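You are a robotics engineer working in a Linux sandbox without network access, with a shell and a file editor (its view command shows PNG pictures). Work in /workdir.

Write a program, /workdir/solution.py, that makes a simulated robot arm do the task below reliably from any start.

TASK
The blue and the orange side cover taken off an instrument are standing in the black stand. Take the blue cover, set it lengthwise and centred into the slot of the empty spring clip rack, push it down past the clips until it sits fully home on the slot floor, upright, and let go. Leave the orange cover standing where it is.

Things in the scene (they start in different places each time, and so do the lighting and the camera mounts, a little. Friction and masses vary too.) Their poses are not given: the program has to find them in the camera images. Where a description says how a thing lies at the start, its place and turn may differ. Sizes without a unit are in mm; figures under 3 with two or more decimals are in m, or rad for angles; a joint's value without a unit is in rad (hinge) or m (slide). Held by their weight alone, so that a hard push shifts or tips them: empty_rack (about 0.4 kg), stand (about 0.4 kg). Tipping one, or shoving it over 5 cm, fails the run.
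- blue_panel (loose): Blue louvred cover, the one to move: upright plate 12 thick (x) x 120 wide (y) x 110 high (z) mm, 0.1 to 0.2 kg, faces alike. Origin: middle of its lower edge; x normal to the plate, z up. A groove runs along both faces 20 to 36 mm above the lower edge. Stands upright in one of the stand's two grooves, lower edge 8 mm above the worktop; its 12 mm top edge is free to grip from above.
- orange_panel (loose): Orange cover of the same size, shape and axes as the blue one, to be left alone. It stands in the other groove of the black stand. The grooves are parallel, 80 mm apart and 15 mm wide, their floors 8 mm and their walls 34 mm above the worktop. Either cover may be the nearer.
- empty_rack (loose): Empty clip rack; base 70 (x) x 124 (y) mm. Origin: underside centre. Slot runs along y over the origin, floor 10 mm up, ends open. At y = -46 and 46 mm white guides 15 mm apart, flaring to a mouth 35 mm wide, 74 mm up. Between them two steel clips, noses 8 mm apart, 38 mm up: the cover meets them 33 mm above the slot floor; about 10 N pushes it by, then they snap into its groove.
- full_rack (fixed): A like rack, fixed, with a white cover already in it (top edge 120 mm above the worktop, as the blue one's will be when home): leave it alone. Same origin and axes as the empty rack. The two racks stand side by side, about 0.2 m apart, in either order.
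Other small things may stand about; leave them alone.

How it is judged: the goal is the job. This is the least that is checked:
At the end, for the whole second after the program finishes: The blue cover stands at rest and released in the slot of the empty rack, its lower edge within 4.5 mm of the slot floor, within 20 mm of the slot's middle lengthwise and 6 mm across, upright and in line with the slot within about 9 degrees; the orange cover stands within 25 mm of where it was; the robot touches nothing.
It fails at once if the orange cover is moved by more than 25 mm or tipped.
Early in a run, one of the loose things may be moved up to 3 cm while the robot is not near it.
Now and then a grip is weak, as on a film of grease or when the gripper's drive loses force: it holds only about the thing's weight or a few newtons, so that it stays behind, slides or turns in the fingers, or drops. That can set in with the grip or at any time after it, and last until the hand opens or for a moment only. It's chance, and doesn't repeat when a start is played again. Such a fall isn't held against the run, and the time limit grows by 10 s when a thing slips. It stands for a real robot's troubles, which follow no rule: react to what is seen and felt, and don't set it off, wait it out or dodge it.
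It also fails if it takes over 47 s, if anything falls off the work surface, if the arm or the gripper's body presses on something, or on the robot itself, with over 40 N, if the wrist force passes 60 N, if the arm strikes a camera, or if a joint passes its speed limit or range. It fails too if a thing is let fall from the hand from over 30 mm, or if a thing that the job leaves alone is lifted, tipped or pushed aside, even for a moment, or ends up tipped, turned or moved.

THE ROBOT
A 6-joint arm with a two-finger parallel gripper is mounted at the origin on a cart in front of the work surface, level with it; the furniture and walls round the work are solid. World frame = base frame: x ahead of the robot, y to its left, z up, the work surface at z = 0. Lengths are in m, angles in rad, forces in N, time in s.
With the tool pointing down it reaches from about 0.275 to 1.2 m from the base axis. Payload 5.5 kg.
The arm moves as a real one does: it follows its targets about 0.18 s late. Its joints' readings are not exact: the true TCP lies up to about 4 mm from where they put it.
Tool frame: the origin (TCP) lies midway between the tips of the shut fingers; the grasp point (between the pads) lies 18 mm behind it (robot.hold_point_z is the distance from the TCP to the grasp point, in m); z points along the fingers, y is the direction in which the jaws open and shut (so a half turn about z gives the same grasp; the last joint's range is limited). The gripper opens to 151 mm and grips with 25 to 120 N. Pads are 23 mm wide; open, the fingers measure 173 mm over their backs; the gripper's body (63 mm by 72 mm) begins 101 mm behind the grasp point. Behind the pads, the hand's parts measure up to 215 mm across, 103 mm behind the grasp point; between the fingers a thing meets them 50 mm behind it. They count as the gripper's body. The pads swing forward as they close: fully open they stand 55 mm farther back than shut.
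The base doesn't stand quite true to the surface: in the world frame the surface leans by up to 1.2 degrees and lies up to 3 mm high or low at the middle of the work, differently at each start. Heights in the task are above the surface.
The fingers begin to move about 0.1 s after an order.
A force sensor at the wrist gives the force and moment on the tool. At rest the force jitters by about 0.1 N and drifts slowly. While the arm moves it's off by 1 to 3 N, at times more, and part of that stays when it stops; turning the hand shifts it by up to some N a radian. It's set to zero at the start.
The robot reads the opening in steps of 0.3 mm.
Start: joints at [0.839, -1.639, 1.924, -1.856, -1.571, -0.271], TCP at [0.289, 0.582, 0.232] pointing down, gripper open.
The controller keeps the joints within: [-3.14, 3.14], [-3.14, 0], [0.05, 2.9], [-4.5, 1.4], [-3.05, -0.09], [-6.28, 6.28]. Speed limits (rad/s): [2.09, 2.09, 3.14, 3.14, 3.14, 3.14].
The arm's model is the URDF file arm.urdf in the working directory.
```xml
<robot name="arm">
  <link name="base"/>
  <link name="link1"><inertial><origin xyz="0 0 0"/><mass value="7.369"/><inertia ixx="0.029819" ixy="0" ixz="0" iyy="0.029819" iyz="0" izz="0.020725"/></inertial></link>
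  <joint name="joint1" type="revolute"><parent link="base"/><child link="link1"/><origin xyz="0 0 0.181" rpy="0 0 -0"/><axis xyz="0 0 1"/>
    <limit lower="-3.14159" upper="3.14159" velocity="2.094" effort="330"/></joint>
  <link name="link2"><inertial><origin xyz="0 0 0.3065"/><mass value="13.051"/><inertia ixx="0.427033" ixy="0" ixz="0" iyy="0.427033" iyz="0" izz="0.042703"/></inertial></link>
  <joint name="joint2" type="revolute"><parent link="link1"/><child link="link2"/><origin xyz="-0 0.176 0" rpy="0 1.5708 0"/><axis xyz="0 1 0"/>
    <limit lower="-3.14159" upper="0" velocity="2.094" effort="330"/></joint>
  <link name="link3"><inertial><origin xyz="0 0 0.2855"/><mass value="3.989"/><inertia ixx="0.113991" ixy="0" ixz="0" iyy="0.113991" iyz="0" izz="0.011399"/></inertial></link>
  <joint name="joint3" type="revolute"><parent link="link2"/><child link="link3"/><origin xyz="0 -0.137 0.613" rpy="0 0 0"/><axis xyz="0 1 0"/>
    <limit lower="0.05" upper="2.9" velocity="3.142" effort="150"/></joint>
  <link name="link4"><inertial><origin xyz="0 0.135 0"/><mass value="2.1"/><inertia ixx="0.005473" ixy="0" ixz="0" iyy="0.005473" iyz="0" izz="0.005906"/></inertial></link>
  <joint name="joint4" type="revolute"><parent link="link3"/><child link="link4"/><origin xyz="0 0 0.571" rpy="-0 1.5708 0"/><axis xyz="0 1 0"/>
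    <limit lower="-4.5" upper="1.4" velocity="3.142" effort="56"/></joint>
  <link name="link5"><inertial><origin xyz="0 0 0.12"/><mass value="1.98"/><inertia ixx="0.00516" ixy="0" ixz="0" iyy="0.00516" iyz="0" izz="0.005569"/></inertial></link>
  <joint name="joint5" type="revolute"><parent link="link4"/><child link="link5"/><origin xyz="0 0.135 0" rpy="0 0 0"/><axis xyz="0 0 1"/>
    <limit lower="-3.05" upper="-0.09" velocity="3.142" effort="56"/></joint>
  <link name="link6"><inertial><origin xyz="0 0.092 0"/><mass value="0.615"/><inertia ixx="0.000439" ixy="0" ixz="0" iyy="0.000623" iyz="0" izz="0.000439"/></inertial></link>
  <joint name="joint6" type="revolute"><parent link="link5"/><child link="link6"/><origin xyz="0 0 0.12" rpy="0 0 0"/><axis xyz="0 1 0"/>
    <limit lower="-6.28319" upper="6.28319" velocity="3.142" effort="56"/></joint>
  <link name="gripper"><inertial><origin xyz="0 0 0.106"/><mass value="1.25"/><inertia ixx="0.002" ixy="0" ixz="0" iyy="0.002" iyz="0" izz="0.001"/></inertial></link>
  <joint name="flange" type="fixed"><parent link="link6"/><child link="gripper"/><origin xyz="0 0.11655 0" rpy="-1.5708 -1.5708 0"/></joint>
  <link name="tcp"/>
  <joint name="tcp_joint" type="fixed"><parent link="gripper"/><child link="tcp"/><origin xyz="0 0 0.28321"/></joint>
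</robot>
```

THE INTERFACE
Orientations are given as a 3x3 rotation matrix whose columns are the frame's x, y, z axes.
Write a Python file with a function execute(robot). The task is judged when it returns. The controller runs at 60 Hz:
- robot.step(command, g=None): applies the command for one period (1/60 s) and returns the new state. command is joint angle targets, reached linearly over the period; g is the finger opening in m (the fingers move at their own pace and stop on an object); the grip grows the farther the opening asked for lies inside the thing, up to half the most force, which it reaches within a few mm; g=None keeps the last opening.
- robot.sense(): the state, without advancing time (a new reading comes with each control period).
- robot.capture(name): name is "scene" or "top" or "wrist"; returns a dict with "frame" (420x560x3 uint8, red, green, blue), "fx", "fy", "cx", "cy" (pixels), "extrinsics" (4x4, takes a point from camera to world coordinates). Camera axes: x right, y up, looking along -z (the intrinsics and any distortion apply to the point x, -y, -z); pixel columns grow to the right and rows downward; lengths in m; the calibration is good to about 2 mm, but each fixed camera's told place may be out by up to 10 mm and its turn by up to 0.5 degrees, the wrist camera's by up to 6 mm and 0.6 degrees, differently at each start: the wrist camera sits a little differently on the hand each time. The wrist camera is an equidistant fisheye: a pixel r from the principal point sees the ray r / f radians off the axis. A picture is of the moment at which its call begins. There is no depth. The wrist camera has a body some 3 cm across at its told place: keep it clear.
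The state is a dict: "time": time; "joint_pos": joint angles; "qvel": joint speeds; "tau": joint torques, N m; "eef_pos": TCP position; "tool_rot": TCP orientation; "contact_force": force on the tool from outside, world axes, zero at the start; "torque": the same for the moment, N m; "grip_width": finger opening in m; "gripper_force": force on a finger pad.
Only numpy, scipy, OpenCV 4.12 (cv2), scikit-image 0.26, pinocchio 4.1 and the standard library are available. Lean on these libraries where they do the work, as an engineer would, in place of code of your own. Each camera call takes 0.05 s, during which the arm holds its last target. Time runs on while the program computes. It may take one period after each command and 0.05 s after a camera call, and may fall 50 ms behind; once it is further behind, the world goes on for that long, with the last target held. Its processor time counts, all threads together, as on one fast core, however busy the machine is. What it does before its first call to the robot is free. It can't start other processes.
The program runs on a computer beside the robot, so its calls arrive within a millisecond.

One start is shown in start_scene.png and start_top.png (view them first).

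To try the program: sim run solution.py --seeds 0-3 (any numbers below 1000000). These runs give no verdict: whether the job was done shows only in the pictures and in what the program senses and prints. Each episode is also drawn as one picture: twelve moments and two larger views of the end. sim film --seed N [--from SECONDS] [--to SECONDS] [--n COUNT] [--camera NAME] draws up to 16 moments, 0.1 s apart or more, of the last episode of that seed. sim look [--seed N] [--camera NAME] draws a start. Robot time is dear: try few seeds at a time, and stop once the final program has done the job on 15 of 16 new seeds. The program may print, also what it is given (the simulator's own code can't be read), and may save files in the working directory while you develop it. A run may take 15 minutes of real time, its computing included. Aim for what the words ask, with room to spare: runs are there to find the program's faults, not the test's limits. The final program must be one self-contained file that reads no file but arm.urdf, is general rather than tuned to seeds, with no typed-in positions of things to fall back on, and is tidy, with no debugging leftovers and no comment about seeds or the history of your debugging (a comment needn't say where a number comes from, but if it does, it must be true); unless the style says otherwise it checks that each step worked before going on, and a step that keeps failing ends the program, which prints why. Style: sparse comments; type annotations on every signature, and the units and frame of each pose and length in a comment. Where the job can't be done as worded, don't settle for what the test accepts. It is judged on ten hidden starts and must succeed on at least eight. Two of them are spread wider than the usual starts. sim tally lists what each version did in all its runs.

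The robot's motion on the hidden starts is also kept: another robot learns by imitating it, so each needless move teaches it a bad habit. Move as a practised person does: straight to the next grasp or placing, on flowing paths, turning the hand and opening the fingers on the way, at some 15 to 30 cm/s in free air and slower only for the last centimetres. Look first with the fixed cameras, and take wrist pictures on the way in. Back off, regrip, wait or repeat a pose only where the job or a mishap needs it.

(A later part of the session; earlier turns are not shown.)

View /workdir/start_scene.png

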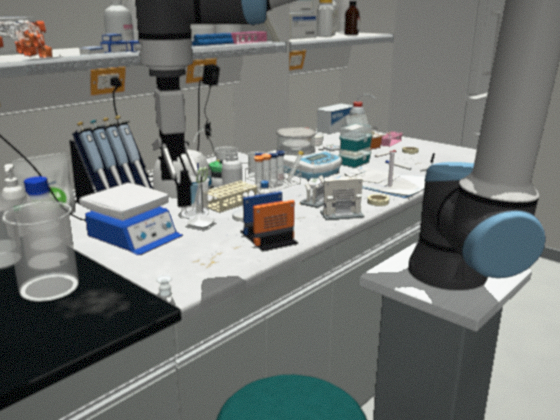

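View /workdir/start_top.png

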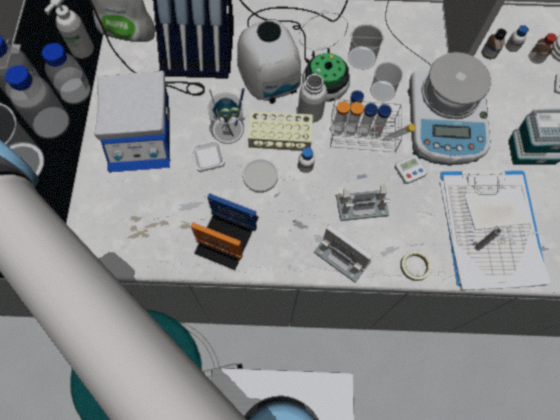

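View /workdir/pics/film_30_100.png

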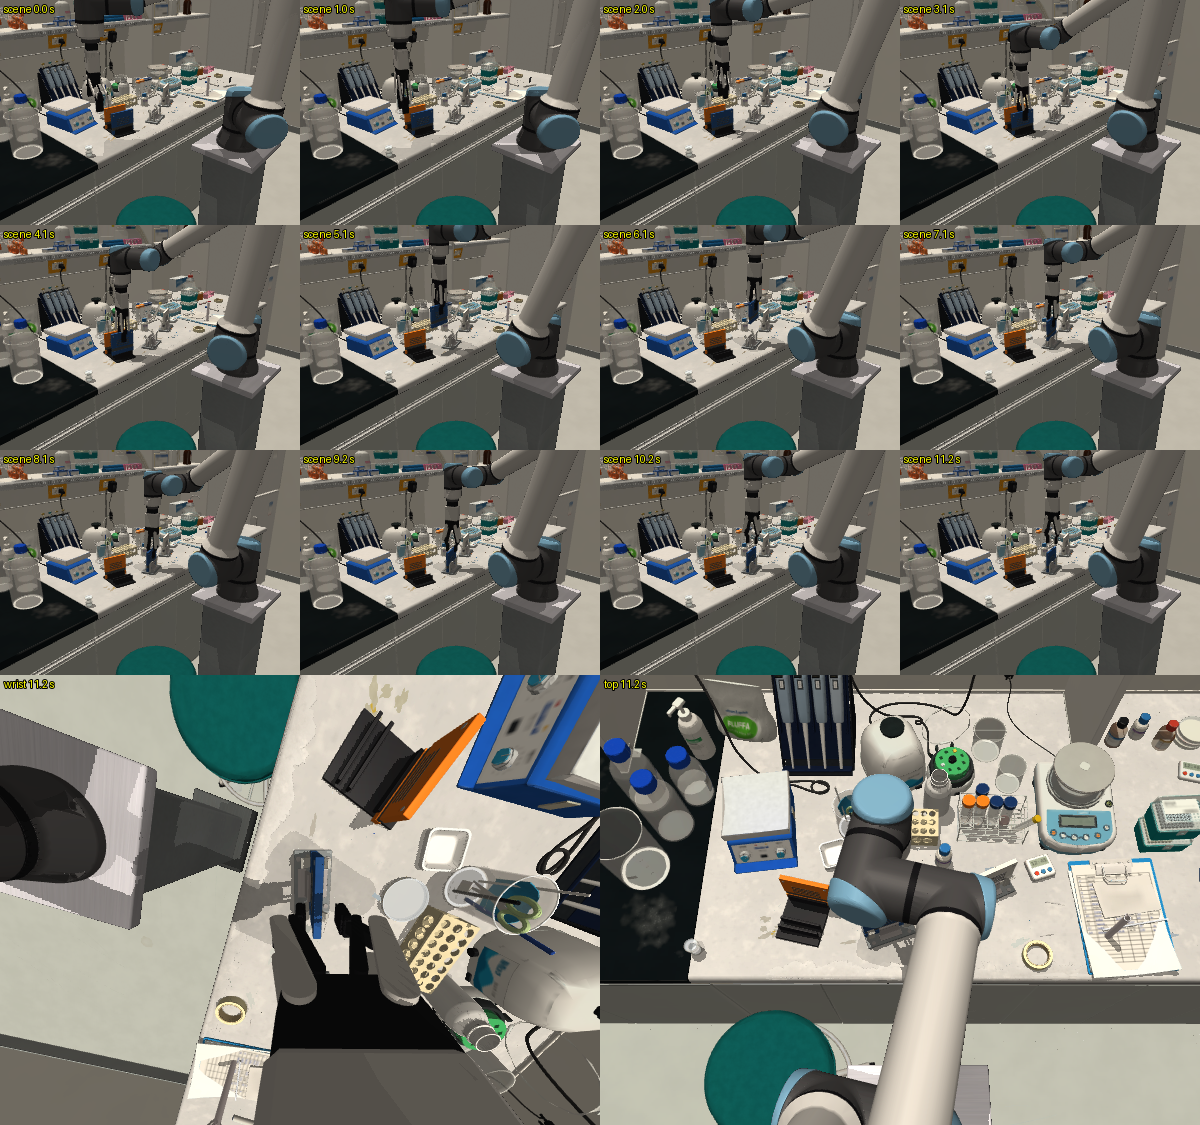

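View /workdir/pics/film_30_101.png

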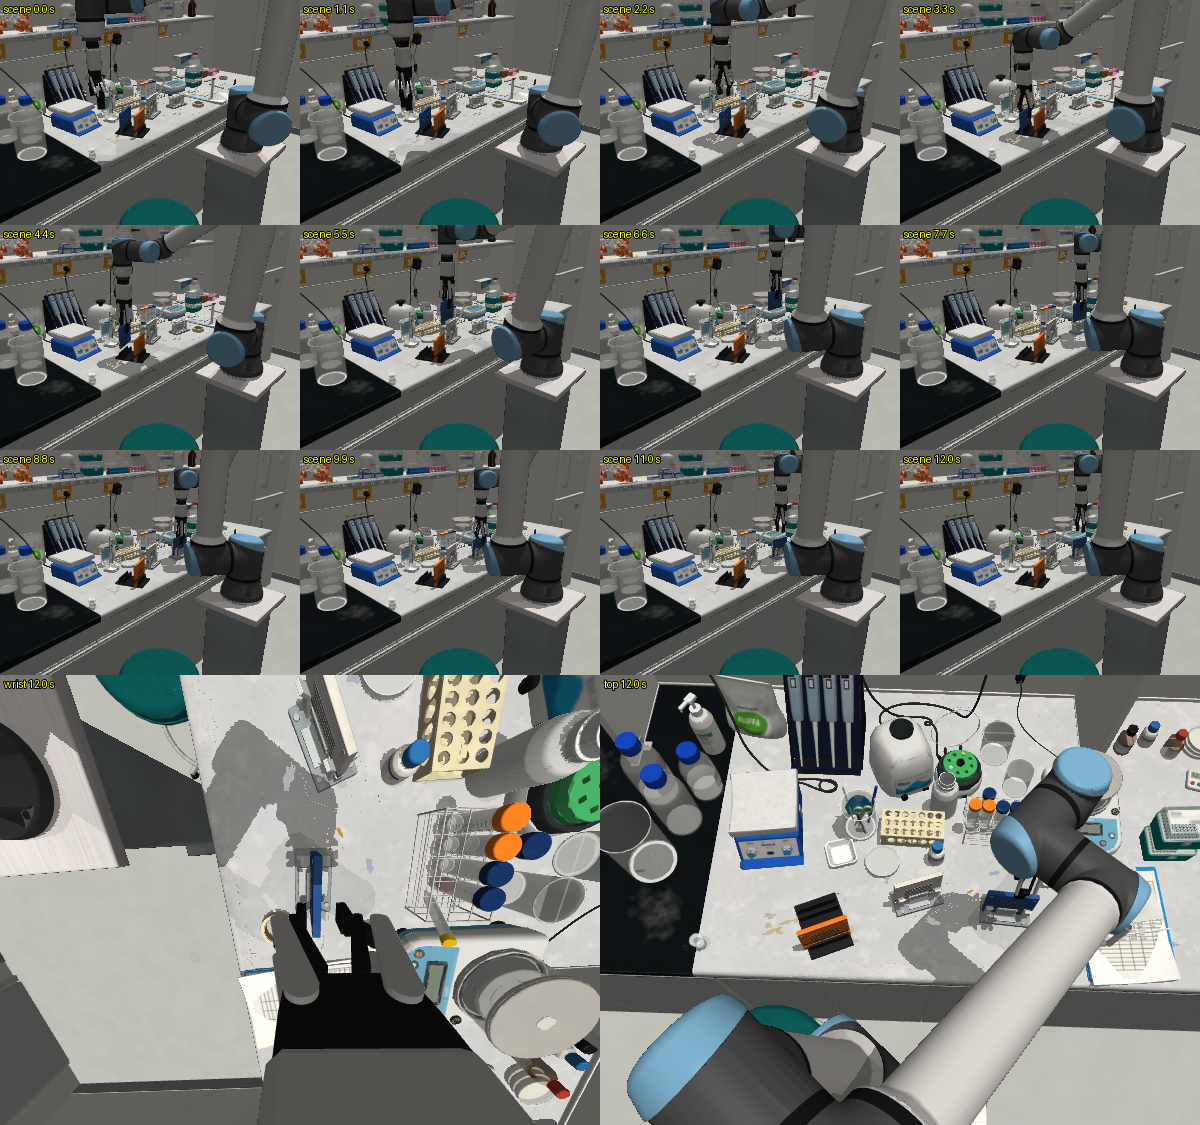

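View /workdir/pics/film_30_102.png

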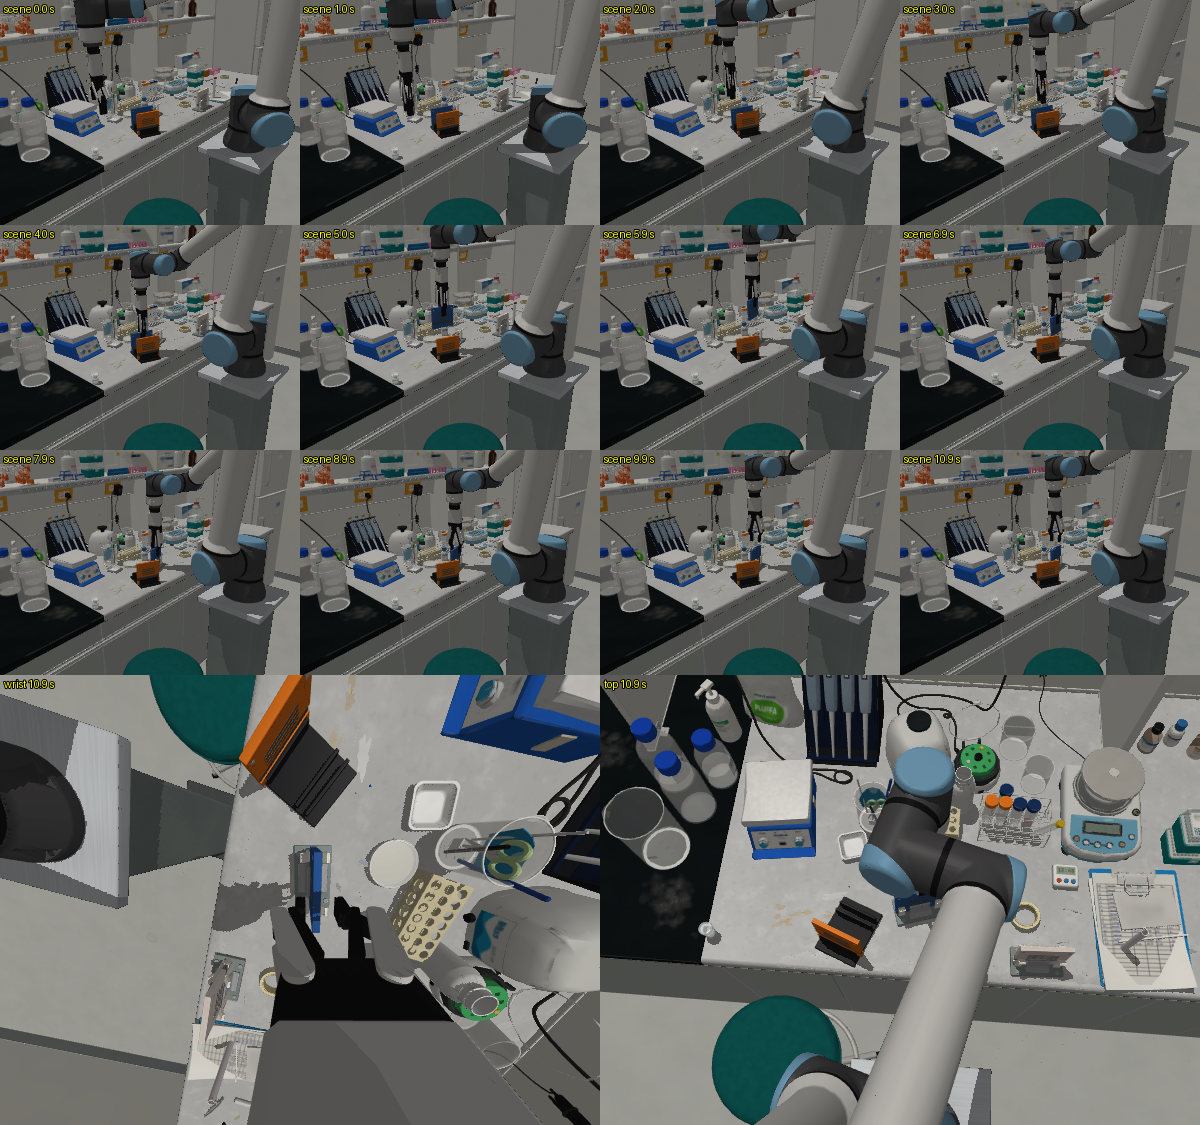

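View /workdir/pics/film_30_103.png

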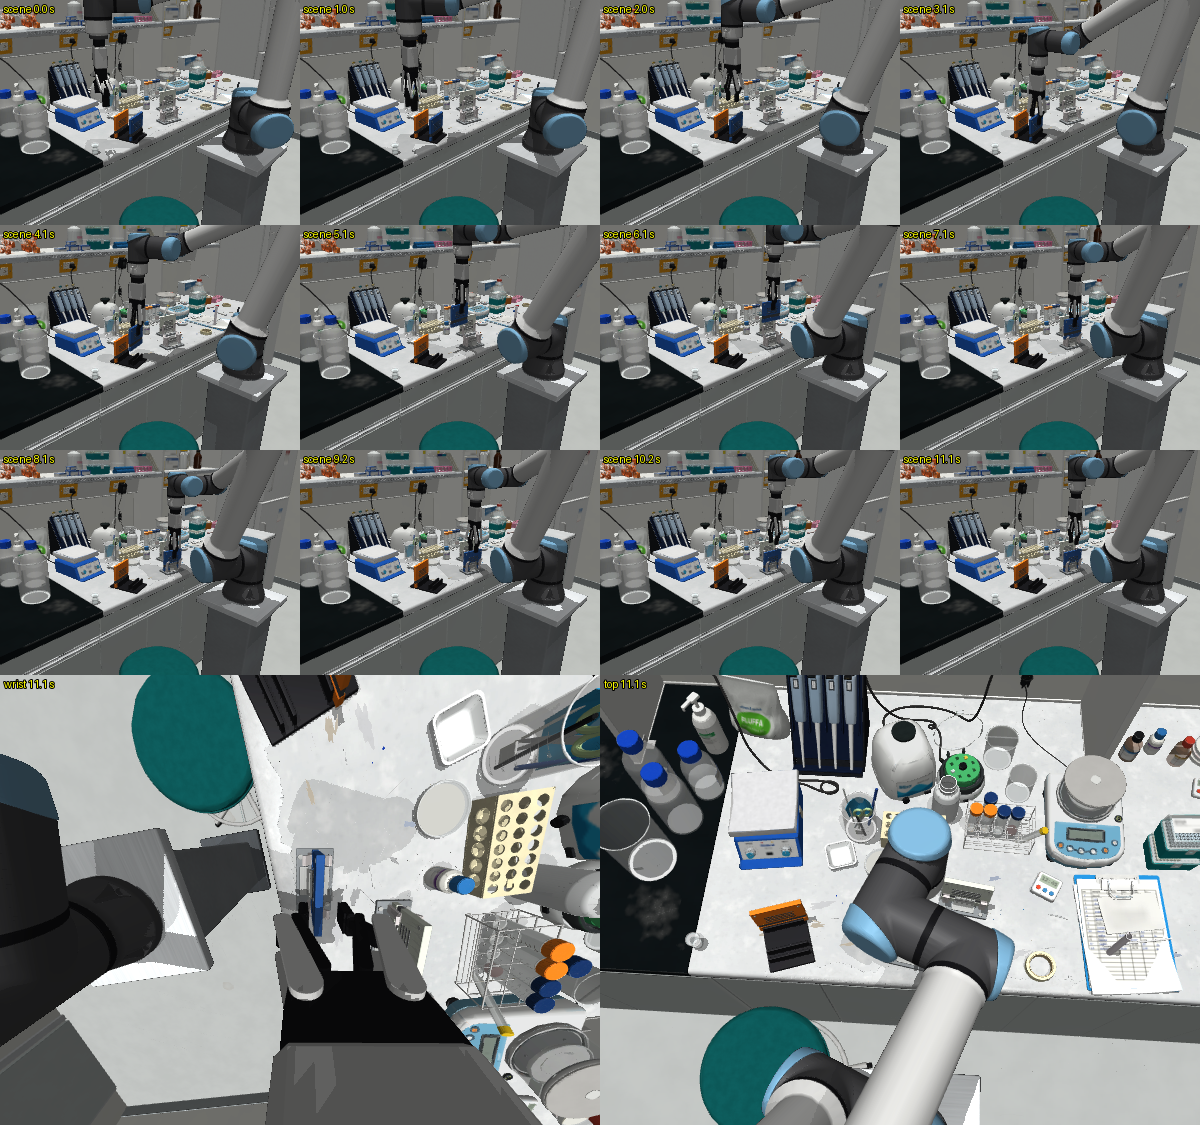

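```bash
cd /workdir && sim run solution.py --seeds 104-107
```

```text
seed 104: ran (12.38 s)
  peaks (forces smoothed over 0.04 s; joint_speed as a share of its limit): {'wrist_N': 29.66, 'joint_speed': 0.32}
  printed:
    11.1 s: the cover is home (1.5 mm across, 0.4 mm along, 0.2 mm up, as seen)
seed 105: ran (11.28 s)
  peaks (forces smoothed over 0.04 s; joint_speed as a share of its limit): {'wrist_N': 26.62, 'joint_speed': 0.3}
  printed:
    10.0 s: the cover is home (2.6 mm across, 0.9 mm along, -2.4 mm up, as seen)
seed 106: ran (11.55 s)
  peaks (forces smoothed over 0.04 s; joint_speed as a share of its limit): {'wrist_N': 40.63, 'joint_speed': 0.28}
  printed:
    10.2 s: the cover is home (2.2 mm across, 0.0 mm along, -1.5 mm up, as seen)
seed 107: ran (11.92 s)
  peaks (forces smoothed over 0.04 s; joint_speed as a share of its limit): {'wrist_N': 24.76, 'joint_speed': 0.3}
  printed:
    10.6 s: the cover is home (2.0 mm across, 0.3 mm along, -0.3 mm up, as seen)
seed 104 drawn, picture: /workdir/pics/film_34_104.png
seed 105 drawn, picture: /workdir/pics/film_34_105.png
seed 106 drawn, picture: /workdir/pics/film_34_106.png
seed 107 drawn, picture: /workdir/pics/film_34_107.png
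4 run
```

```bash
cd /workdir && sim run dev/try.py --seeds 106 | tee /tmp/o.txt; cat dev/show.py
```

View /workdir/pics/film_34_106.png

```text
seed 106: ran (11.73 s)
  peaks (forces smoothed over 0.04 s; joint_speed as a share of its limit): {'wrist_N': 32.07, 'joint_speed': 0.28}
  printed:
      [0.13] calibrate_wrist [ 0.4 -1.1 -3.  -0.   0.  -0. ]
      [0.30] find_covers [429.7 225.8   8.    0.   -0.   -4. ]
      [1.27] find_racks [array([484.8, -28.2,   0. ,   0. ,   0. ,   8.9]), array([ 458.4, -195.6,    0. ,    0. ,   -0. ,  -17. ])]
      [2.22] sight_cover [427.1 229.5   3.7   0.   -0.9   0.3]
      [2.67] sight_cover [428.1 229.8   2.9   0.2  -1.4   0.1]
      [6.32] sight_rack [510.2 -29.8  -5.4   0.    0.    8.5]
      [6.85] sight_rack [510.5 -29.8  -6.8   0.    0.    8.3]
      [9.00] let go at [ 1.4 -0.7  0.9 -0.1 -0.1  0. ]
      [10.12] sight_cover [510.7 -29.3   3.    0.8  -0.1   8.3]
      [10.25] sight_rack [509.6 -29.4  -6.2   0.    0.    8.3]
    10.4 s: the cover is home (1.1 mm across, -0.1 mm along, -0.8 mm up, as seen)
    data/run_2248544.pkl
seed 106 drawn, picture: /workdir/pics/film_35_106.png
1 run
import sys;sys.path.insert(0,'dev')
from u import *
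sh,log=pickle.load(open(sys.argv[1],'rb'))
if len(sys.argv)>2:
    a,b,k=map(float,sys.argv[2:5])
    from a_head import pin
    M=pin.buildModelFromUrdf('arm.urdf');Dd=M.createData();F=M.getFrameId('tcp')
    for q,g,s in [l for l in log if a<=l[2]['time']<=b][::int(k)]:
        pin.framesForwardKinematics(M,Dd,q)
        print(f"{s['time']:.2f} cmdz {Dd.oMf[F].translation[2]*1e3:.1f}",(s['eef_pos']*1e3).round(1),s['contact_force'].round(1),s['torque'].round(2),round(s['grip_width']*1e3,1),round(s['gripper_force'],1))
```

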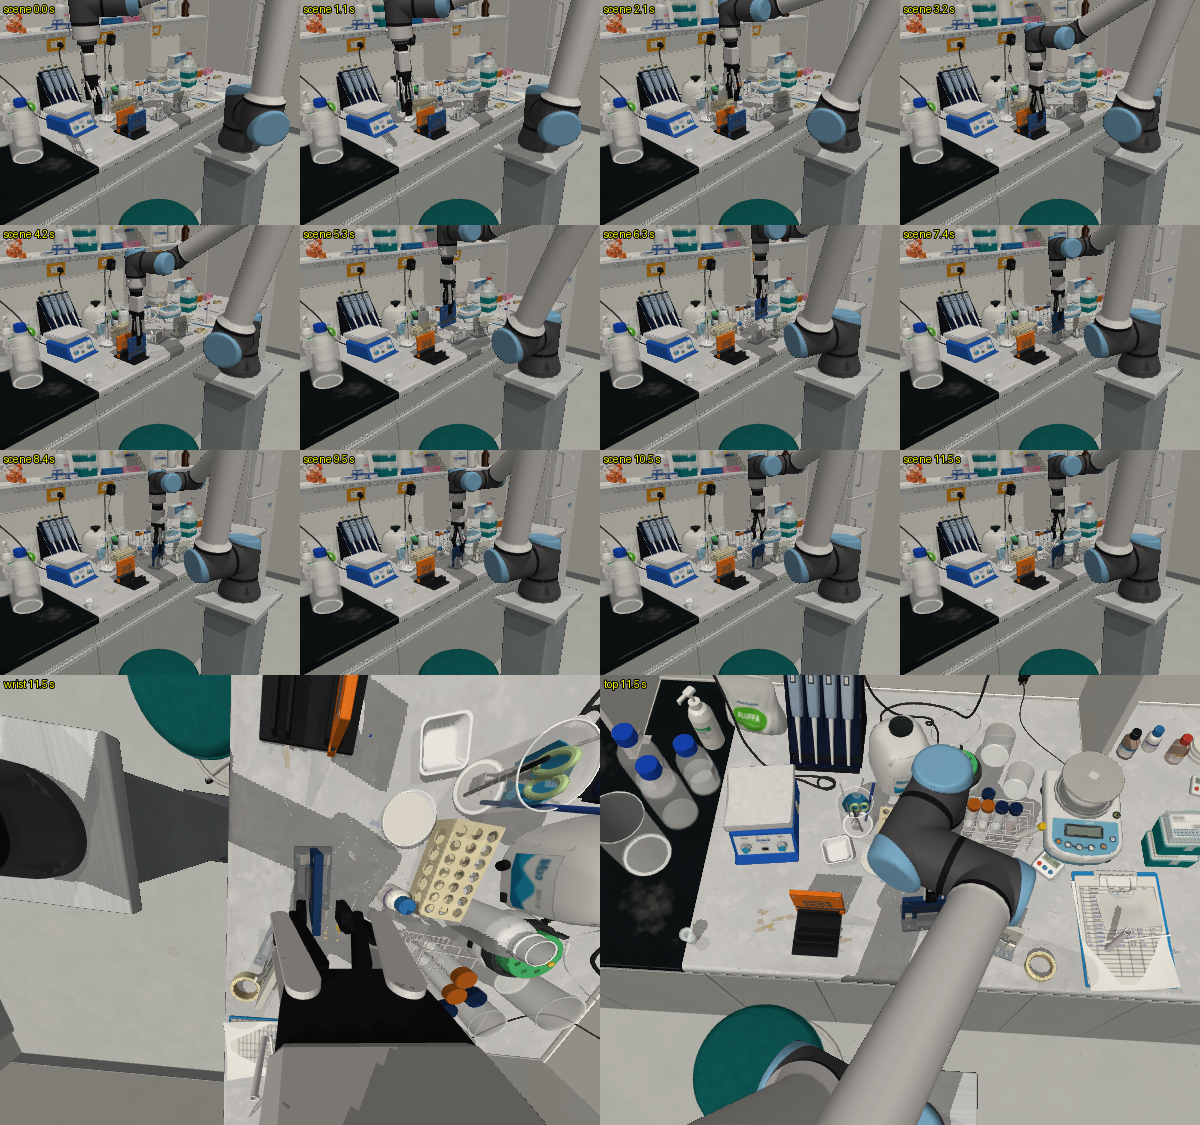

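```bash
cd /workdir && python3 dev/show.py data/run_2248544.pkl 7.3 9.3 1
```

```text
7.30 cmdz 122.3 [509.2 -29.9 143.2] [-0.9 -0.  -1.5] [-0.    0.01 -0.  ] 9.8 59.6
7.32 cmdz 120.9 [509.2 -29.9 141.1] [-1.1  0.1 -1.7] [ 0.03  0.02 -0.05] 9.8 59.6
7.33 cmdz 119.7 [509.1 -29.9 138.9] [-1.  -0.2 -1.6] [ 0.01  0.01 -0.04] 9.8 59.6
7.35 cmdz 118.5 [509.1 -29.9 136.8] [-0.8 -0.2 -1.4] [ 0.01  0.01 -0.02] 9.8 59.6
7.37 cmdz 117.4 [509.1 -29.8 134.8] [-0.6  0.2 -0.6] [ 0.    0.02 -0.02] 9.8 59.6
7.38 cmdz 116.4 [509.1 -29.8 132.8] [-0.1  0.1 -1. ] [ 0.02  0.01 -0.01] 9.8 59.6
7.40 cmdz 115.4 [509.1 -29.8 131. ] [-0.2 -0.  -1.3] [ 0.02  0.03 -0.02] 9.8 59.6
7.42 cmdz 114.6 [509.1 -29.8 129.3] [-0.4 -0.  -1. ] [ 0.02  0.02 -0.05] 9.8 59.6
7.43 cmdz 113.8 [509.1 -29.8 127.6] [-0.1  0.1 -1.1] [ 0.01 -0.   -0.01] 9.8 59.6
7.45 cmdz 113.0 [509.1 -29.9 126.1] [-0.2 -0.2 -1. ] [ 0.01 -0.   -0.01] 9.8 59.6
7.47 cmdz 112.3 [509.1 -29.8 124.6] [-0.  -0.4 -1.5] [ 0.01 -0.   -0.03] 9.8 59.6
7.48 cmdz 110.6 [509.  -29.8 123.1] [ 0.1  0.2 -1.5] [ 0.01  0.02 -0.02] 9.8 59.6
7.55 cmdz 109.1 [509.  -29.8 118.2] [-0.3 -0.2 -1.5] [ 0.    0.   -0.02] 9.8 59.6
7.57 cmdz 108.4 [509.  -29.8 117.1] [-0.7 -0.  -2. ] [ 0.01 -0.   -0.02] 9.8 59.6
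7.58 cmdz 107.8 [509.  -29.8 116.2] [ 0.5 -0.1 -0.8] [ 0.01 -0.47  0.03] 9.8 59.8
7.60 cmdz 107.1 [509.1 -29.8 115.3] [ 0.1 -0.4  0.3] [-0.02 -0.46  0.02] 9.8 59.9
7.62 cmdz 106.4 [509.1 -29.8 114.5] [-0.5 -0.8 -0.2] [-0.01 -0.12 -0.02] 9.8 59.6
7.63 cmdz 105.7 [509.1 -29.8 113.7] [-0.5 -0.5 -0.8] [ 0.   -0.22 -0.04] 9.8 59.6
7.65 cmdz 104.9 [509.1 -29.9 112.9] [ 0.  -0.2 -1. ] [ 0.04 -0.28 -0.02] 9.8 59.6
7.67 cmdz 104.1 [509.2 -29.8 112.1] [ 0.  -0.3 -0.6] [ 0.05 -0.3  -0.05] 9.8 59.7
7.68 cmdz 103.3 [509.1 -29.8 111.3] [ 0.2  0.1 -0.7] [ 0.06 -0.27 -0.03] 9.8 59.7
7.70 cmdz 102.4 [509.2 -29.8 110.6] [-0.   0.1 -0.5] [ 0.07 -0.27 -0.03] 9.8 59.7
7.72 cmdz 101.6 [509.2 -29.8 109.8] [ 0.2  0.  -0.4] [ 0.04 -0.25 -0.03] 9.8 59.7
7.73 cmdz 100.7 [509.1 -29.8 109. ] [ 0.4 -0.1 -0.7] [ 0.05 -0.25 -0.02] 9.8 59.7
7.75 cmdz 98.4 [509.2 -29.9 108.3] [ 0.2  0.2 -0.9] [ 0.05 -0.26 -0.03] 9.8 59.7
7.82 cmdz 96.1 [509.3 -29.9 105.1] [ 1.1 -0.1 -0.2] [ 0.07 -0.53 -0.01] 9.8 59.8
7.83 cmdz 95.2 [509.4 -29.9 104.3] [ 0.3 -0.  -0.8] [ 0.06 -0.51 -0.03] 9.8 59.8
7.85 cmdz 94.3 [509.3 -29.9 103.5] [-0.2 -0.2 -0.5] [ 0.08 -0.46 -0.02] 9.8 59.8
7.87 cmdz 93.4 [509.3 -29.9 102.7] [-0.6 -0.2  1.8] [ 0.07 -0.09 -0.01] 9.8 60.1
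7.88 cmdz 92.5 [509.3 -29.9 101.9] [-0.4  0.   2.8] [ 0.08 -0.11  0.01] 9.8 60.1
7.90 cmdz 91.6 [509.4 -29.9 101.2] [-0.8 -0.1  3.3] [ 0.06 -0.08  0.  ] 9.8 60.3
7.92 cmdz 90.7 [509.4 -30.  100.4] [-1.1  0.1  4. ] [ 0.05 -0.04 -0.  ] 9.8 60.4
7.93 cmdz 89.8 [509.5 -30.   99.5] [-1.1  0.5  4. ] [ 0.04 -0.02 -0.01] 9.8 60.5
7.95 cmdz 89.0 [509.5 -30.   98.7] [-1.4 -0.   5.3] [0.05 0.07 0.  ] 9.8 60.7
7.97 cmdz 88.2 [509.5 -30.   97.9] [-0.8  0.1  4.3] [ 0.05 -0.01 -0.01] 9.8 60.4
7.98 cmdz 87.3 [509.6 -30.   97. ] [-0.8 -0.4  2.2] [-0.01 -0.07  0.  ] 9.8 60.2
8.00 cmdz 86.6 [509.5 -30.   96.1] [-0.8 -0.4  1. ] [-0.01 -0.09 -0.01] 9.8 60.1
8.02 cmdz 85.8 [509.5 -30.   95.2] [-0.7  0.3  1.6] [-0.01 -0.15 -0.  ] 9.8 60.1
8.03 cmdz 84.0 [509.4 -30.   94.2] [-0.5 -0.   1.7] [ 0.02 -0.19 -0.01] 9.8 60.1
8.10 cmdz 82.3 [509.4 -29.9  90.7] [-0.2 -0.4  1.2] [ 0.01 -0.2  -0.  ] 9.8 60.1
8.12 cmdz 81.7 [509.4 -30.   89.8] [ 0.1 -0.1  0.8] [ 0.01 -0.23  0.01] 9.8 60.1
8.13 cmdz 81.1 [509.3 -29.9  89. ] [0.3 0.2 1.1] [ 0.01 -0.21  0.02] 9.8 60.1
8.15 cmdz 80.6 [509.3 -29.9  88.2] [-0.1  0.5  1.6] [ 0.04 -0.23 -0.01] 9.8 60.1
8.17 cmdz 80.0 [509.3 -29.9  87.5] [-0.2  0.   1.6] [ 0.04 -0.2   0.01] 9.8 60.1
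8.18 cmdz 79.5 [509.3 -30.   86.7] [-0.1 -0.   1.5] [ 0.05 -0.21 -0.  ] 9.8 60.1
8.20 cmdz 79.1 [509.3 -29.9  86. ] [-0.2 -0.2  1. ] [ 0.04 -0.19 -0.01] 9.8 60.1
8.22 cmdz 78.6 [509.3 -29.9  85.3] [-0.2  0.2  0.9] [ 0.04 -0.19  0.02] 9.8 60.1
8.23 cmdz 78.2 [509.3 -29.9  84.6] [-0.5  0.2  1.2] [ 0.03 -0.18  0.01] 9.8 60.1
8.25 cmdz 77.8 [509.3 -29.9  83.9] [-0.6  0.3  1.4] [ 0.04 -0.18  0.  ] 9.8 60.1
8.27 cmdz 77.4 [509.3 -29.9  83.3] [-0.3  0.1  1.1] [ 0.05 -0.18  0.01] 9.8 60.1
8.28 cmdz 77.0 [509.3 -29.9  82.7] [-0.1  0.2  1.1] [ 0.04 -0.17  0.01] 9.8 60.1
8.30 cmdz 76.7 [509.3 -29.9  82. ] [ 0.2 -0.1  1.2] [ 0.04 -0.16  0.  ] 9.8 60.1
8.32 cmdz 75.9 [509.3 -29.9  81.5] [-0.5 -0.4  1.3] [ 0.03 -0.18  0.01] 9.8 60.1
8.38 cmdz 75.1 [509.3 -29.9  79.4] [-0.3 -0.   0.9] [ 0.03 -0.18  0.01] 9.8 60.1
8.40 cmdz 74.8 [509.3 -29.9  78.9] [-0.3 -0.4  1. ] [ 0.03 -0.16  0.01] 9.8 60.1
8.42 cmdz 74.6 [509.3 -29.9  78.5] [-0.3 -0.2  1.1] [ 0.   -0.15  0.  ] 9.8 60.1
8.43 cmdz 74.3 [509.3 -29.9  78.1] [-0.1  0.1  0.8] [ 0.06 -0.16  0.  ] 9.8 60.1
8.45 cmdz 74.0 [509.3 -29.9  77.7] [-0.5 -0.2  0.3] [ 0.03 -0.23 -0.  ] 9.8 59.9
8.47 cmdz 73.7 [509.2 -29.9  77.3] [-0.1 -0.1 -0.8] [ 0.01 -0.27 -0.01] 9.8 59.7
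8.48 cmdz 73.4 [509.3 -29.8  77. ] [-0.  -0.1 -1.2] [-0.01 -0.3  -0.01] 9.8 59.6
8.50 cmdz 73.1 [509.2 -29.8  76.5] [-0.  -0.3 -2. ] [ 0.03 -0.35 -0.02] 9.8 59.6
8.52 cmdz 72.9 [509.2 -29.9  76.2] [ 0.1 -0.7 -3.1] [ 0.03 -0.33 -0.02] 9.8 59.5
8.53 cmdz 72.6 [509.1 -29.8  75.8] [-0.6 -0.5 -2.9] [ 0.02 -0.1  -0.02] 9.8 59.5
8.55 cmdz 72.3 [509.1 -29.8  75.4] [-0.5 -0.5 -2.7] [ 0.02 -0.15 -0.01] 9.8 59.5
8.57 cmdz 72.0 [509.  -29.8  75.1] [-0.4 -0.6 -2.9] [ 0.01 -0.2  -0.  ] 9.8 59.5
8.58 cmdz 71.3 [509.1 -29.8  74.7] [-0.2 -1.  -2.6] [ 0.03 -0.24 -0.03] 9.8 59.5
8.65 cmdz 70.6 [509.  -29.7  73.5] [-0.3 -0.5 -2.2] [ 0.06 -0.21 -0.04] 9.8 59.5
8.67 cmdz 70.3 [509.  -29.8  73.2] [-0.5 -0.1 -2.1] [ 0.05 -0.2  -0.03] 9.8 59.5
8.68 cmdz 70.0 [509.1 -29.8  73. ] [-0.5 -0.3 -2.2] [ 0.03 -0.2  -0.03] 9.8 59.5
8.70 cmdz 69.7 [509.  -29.7  72.6] [-0.3  0.1 -1.9] [ 0.06 -0.21 -0.02] 9.8 59.5
8.72 cmdz 69.5 [509.  -29.8  72.4] [-0.2  0.1 -1.8] [ 0.08 -0.39 -0.03] 9.8 59.7
8.73 cmdz 69.2 [509.1 -29.8  72.1] [-0.  -0.3 -1.5] [ 0.07 -0.35 -0.04] 9.8 59.7
8.75 cmdz 68.9 [509.1 -29.8  71.8] [-0.3 -0.3 -1. ] [ 0.04 -0.16 -0.03] 9.8 59.7
8.77 cmdz 68.6 [509.1 -29.8  71.5] [-0.6 -0.5 -0.7] [ 0.   -0.06 -0.03] 9.8 59.8
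8.78 cmdz 68.3 [509.1 -29.8  71.3] [-0.8 -0.6 -0.9] [-0.    0.01 -0.02] 9.8 59.8
8.80 cmdz 68.0 [509.1 -29.8  71. ] [-0.9 -0.7 -1. ] [-0.01  0.02 -0.02] 9.8 59.8
8.82 cmdz 67.8 [509.1 -29.8  70.7] [-1.  -0.5 -1. ] [ 0.    0.   -0.04] 9.8 59.8
8.83 cmdz 67.5 [509.1 -29.8  70.4] [-1.  -0.6 -0.9] [-0.    0.02 -0.03] 9.8 59.8
8.85 cmdz 66.8 [509.1 -29.8  70.1] [-1.2 -0.8 -0.7] [ 0.01  0.01 -0.05] 9.8 59.8
8.92 cmdz 66.1 [509.6 -30.   69.5] [-5.6  2.  23.4] [ 1.2   1.98 -0.02] 9.8 63.7
8.93 cmdz 69.5 [509.9 -30.1  69.5] [-8.   3.8 29.6] [ 1.91  3.09 -0.04] 9.8 64.6
9.00 cmdz 69.5 [510.5 -30.3  69.5] [-7.6  1.5 26. ] [ 1.06  2.93 -0.02] 9.8 64.1
9.02 cmdz 69.5 [510.5 -30.4  69.6] [-6.9  1.5 22.8] [ 1.09  2.63 -0.03] 9.8 63.6
9.03 cmdz 69.5 [510.4 -30.3  69.6] [-6.2  1.  19.4] [ 0.83  2.29 -0.01] 9.8 63.1
9.05 cmdz 69.5 [510.4 -30.3  69.6] [-5.3  0.1 16.5] [ 0.52  1.92 -0.  ] 9.8 62.7
9.07 cmdz 69.5 [510.3 -30.3  69.6] [-4.6 -0.6 13.6] [ 0.27  1.58 -0.01] 9.8 62.2
9.08 cmdz 69.5 [510.3 -30.3  69.6] [-3.9 -1.2 11.4] [0.08 1.31 0.01] 9.8 61.9
9.10 cmdz 69.5 [510.2 -30.3  69.6] [-3.4 -1.3  9.8] [-0.07  1.06  0.  ] 9.8 61.6
9.12 cmdz 69.5 [510.1 -30.3  69.7] [-2.9 -0.1  2.2] [0.2  0.91 0.01] 11.5 19.4
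9.13 cmdz 69.5 [509.9 -30.2  69.5] [-1.4 -0.3 -0.5] [ 0.03  0.2  -0.02] 13.7 0.0
9.15 cmdz 69.5 [509.8 -30.1  69.4] [-1.4 -0.3  0.2] [-0.    0.13 -0.02] 16.4 0.0
9.17 cmdz 69.5 [509.7 -30.   69.3] [-0.9 -0.2  0.1] [ 0.01  0.05 -0.02] 18.8 0.0
9.18 cmdz 69.5 [509.7 -30.   69.4] [-0.9 -0.3  0.4] [ 0.03  0.04 -0.02] 21.6 0.0
9.20 cmdz 69.5 [509.6 -30.   69.4] [-0.8 -0.2  0.3] [ 0.01  0.04 -0.03] 24.3 0.0
9.22 cmdz 69.6 [509.7 -30.   69.4] [-0.8 -0.2  0.2] [-0.02  0.03 -0.04] 26.8 0.0
9.23 cmdz 69.6 [509.6 -30.   69.4] [-0.9 -0.4  0.5] [ 0.02  0.03 -0.02] 29.5 0.0
9.25 cmdz 69.8 [509.6 -30.   69.4] [-1.  -0.4  0.4] [ 0.    0.02 -0.04] 32.2 0.0
9.27 cmdz 70.0 [509.6 -30.   69.4] [-0.9 -0.3  0.3] [ 0.02  0.03 -0.03] 34.7 0.0
9.28 cmdz 70.4 [509.6 -30.1  69.5] [-0.8 -0.3  0.2] [-0.01  0.01 -0.03] 35.5 0.0
9.30 cmdz 70.8 [509.6 -30.1  69.5] [-0.9 -0.3  0.4] [-0.01  0.03 -0.01] 35.8 0.0
```

```bash
cd /workdir && python3 - <<'EOF'
import pickle,numpy as np
sh,log=pickle.load(open('data/run_2248544.pkl','rb'))
t=np.array([l[2]['time'] for l in log]);p=np.array([l[2]['eef_pos'] for l in log]);w=np.array([l[2]['grip_width'] for l in log])
T=np.arange(0.1,t[-1],0.15)
P=lambda x:np.array([np.interp(x,t,p[:,i]) for i in range(3)])
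for x in T:
    v=(P(x+.05)-P(x-.05))/.1
    print(f'{x:5.2f}',(P(x)*1e3).round(0),f'{np.interp(x,t,w)*1e3:4.0f}',f'{np.linalg.norm(v)*100:5.1f}','#'*int(np.linalg.norm(v)*100))
EOF
```

```text
 0.10 [289. 582. 232.]  151   0.0 
 0.25 [289. 582. 232.]  151   0.0 
 0.40 [289. 582. 232.]  151   0.1 
 0.55 [289. 581. 232.]  134   2.3 ##
 0.70 [292. 574. 231.]  110   9.2 #########
 0.85 [300. 555. 229.]   81  18.2 ##################
 1.00 [312. 525. 225.]   57  24.6 ########################
 1.15 [327. 489. 221.]   36  26.5 ##########################
 1.30 [341. 452. 216.]   36  26.9 ##########################
 1.45 [356. 414. 212.]   36  26.9 ##########################
 1.60 [371. 377. 207.]   36  27.0 ##########################
 1.75 [386. 340. 202.]   36  27.0 ##########################
 1.90 [400. 302. 198.]   36  26.4 ##########################
 2.05 [414. 268. 193.]   36  21.9 #####################
 2.20 [423. 243. 190.]   36  13.6 #############
 2.35 [428. 231. 189.]   36   5.1 #####
 2.50 [429. 227. 186.]   36   4.0 ####
 2.65 [426. 228. 175.]   36  10.3 ##########
 2.80 [426. 229. 154.]   36  16.7 ################
 2.95 [426. 230. 126.]   36  19.5 ###################
 3.10 [426. 230.  99.]   36  16.1 ################
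 3.25 [426. 230.  80.]   36   9.0 ########
 3.40 [426. 230.  71.]   36   2.8 ##
 3.55 [426. 230.  69.]   22   0.6 
 3.70 [427. 230.  69.]   10   0.1 
 3.85 [427. 230.  69.]   10   0.0 
 4.00 [427. 230.  70.]   10   0.9 
 4.15 [426. 230.  74.]   10   6.6 ######
 4.30 [426. 230.  91.]   10  15.8 ###############
 4.45 [427. 230. 120.]   10  21.7 #####################
 4.60 [427. 229. 154.]   10  22.2 ######################
 4.75 [428. 225. 183.]   10  16.6 ################
 4.90 [431. 210. 199.]   10  16.7 ################
 5.05 [437. 182. 205.]   10  22.6 ######################
 5.20 [445. 146. 206.]   10  26.1 ##########################
 5.35 [453. 107. 206.]   10  26.8 ##########################
 5.50 [462.  67. 206.]   10  26.7 ##########################
 5.65 [470.  30. 206.]   10  23.7 #######################
 5.80 [476.  -0. 206.]   10  15.9 ###############
 5.95 [479. -17. 206.]   10   7.1 #######
 6.10 [481. -23. 206.]   10   1.9 #
 6.25 [481. -24. 206.]   10   0.4 
 6.40 [481. -25. 206.]   10   0.1 
 6.55 [482. -25. 206.]   10   2.7 ##
 6.70 [490. -26. 205.]   10   8.6 ########
 6.85 [502. -29. 199.]   10   8.5 ########
 7.00 [508. -30. 186.]   10  11.8 ###########
 7.15 [509. -30. 165.]   10  15.0 ##############
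 7.30 [509. -30. 143.]   10  13.5 #############
 7.45 [509. -30. 126.]   10   9.1 #########
 7.60 [509. -30. 115.]   10   5.3 #####
 7.75 [509. -30. 108.]   10   4.7 ####
 7.90 [509. -30. 101.]   10   4.9 ####
 8.05 [509. -30.  93.]   10   5.4 #####
 8.20 [509. -30.  86.]   10   4.3 ####
 8.35 [509. -30.  80.]   10   3.1 ###
 8.50 [509. -30.  77.]   10   2.3 ##
 8.65 [509. -30.  73.]   10   1.8 #
 8.80 [509. -30.  71.]   10   1.7 #
 8.95 [510. -30.  69.]   10   1.1 #
 9.10 [510. -30.  70.]   10   0.6 
 9.25 [510. -30.  69.]   32   0.1 
 9.40 [510. -30.  70.]   36   1.8 #
 9.55 [509. -30.  77.]   36   8.6 ########
 9.70 [510. -30.  96.]   36  16.0 ###############
 9.85 [510. -30. 122.]   36  16.5 ################
10.00 [510. -30. 142.]   36   9.4 #########
10.15 [510. -30. 151.]   36   2.8 ##
10.30 [510. -30. 153.]   36   0.6
```

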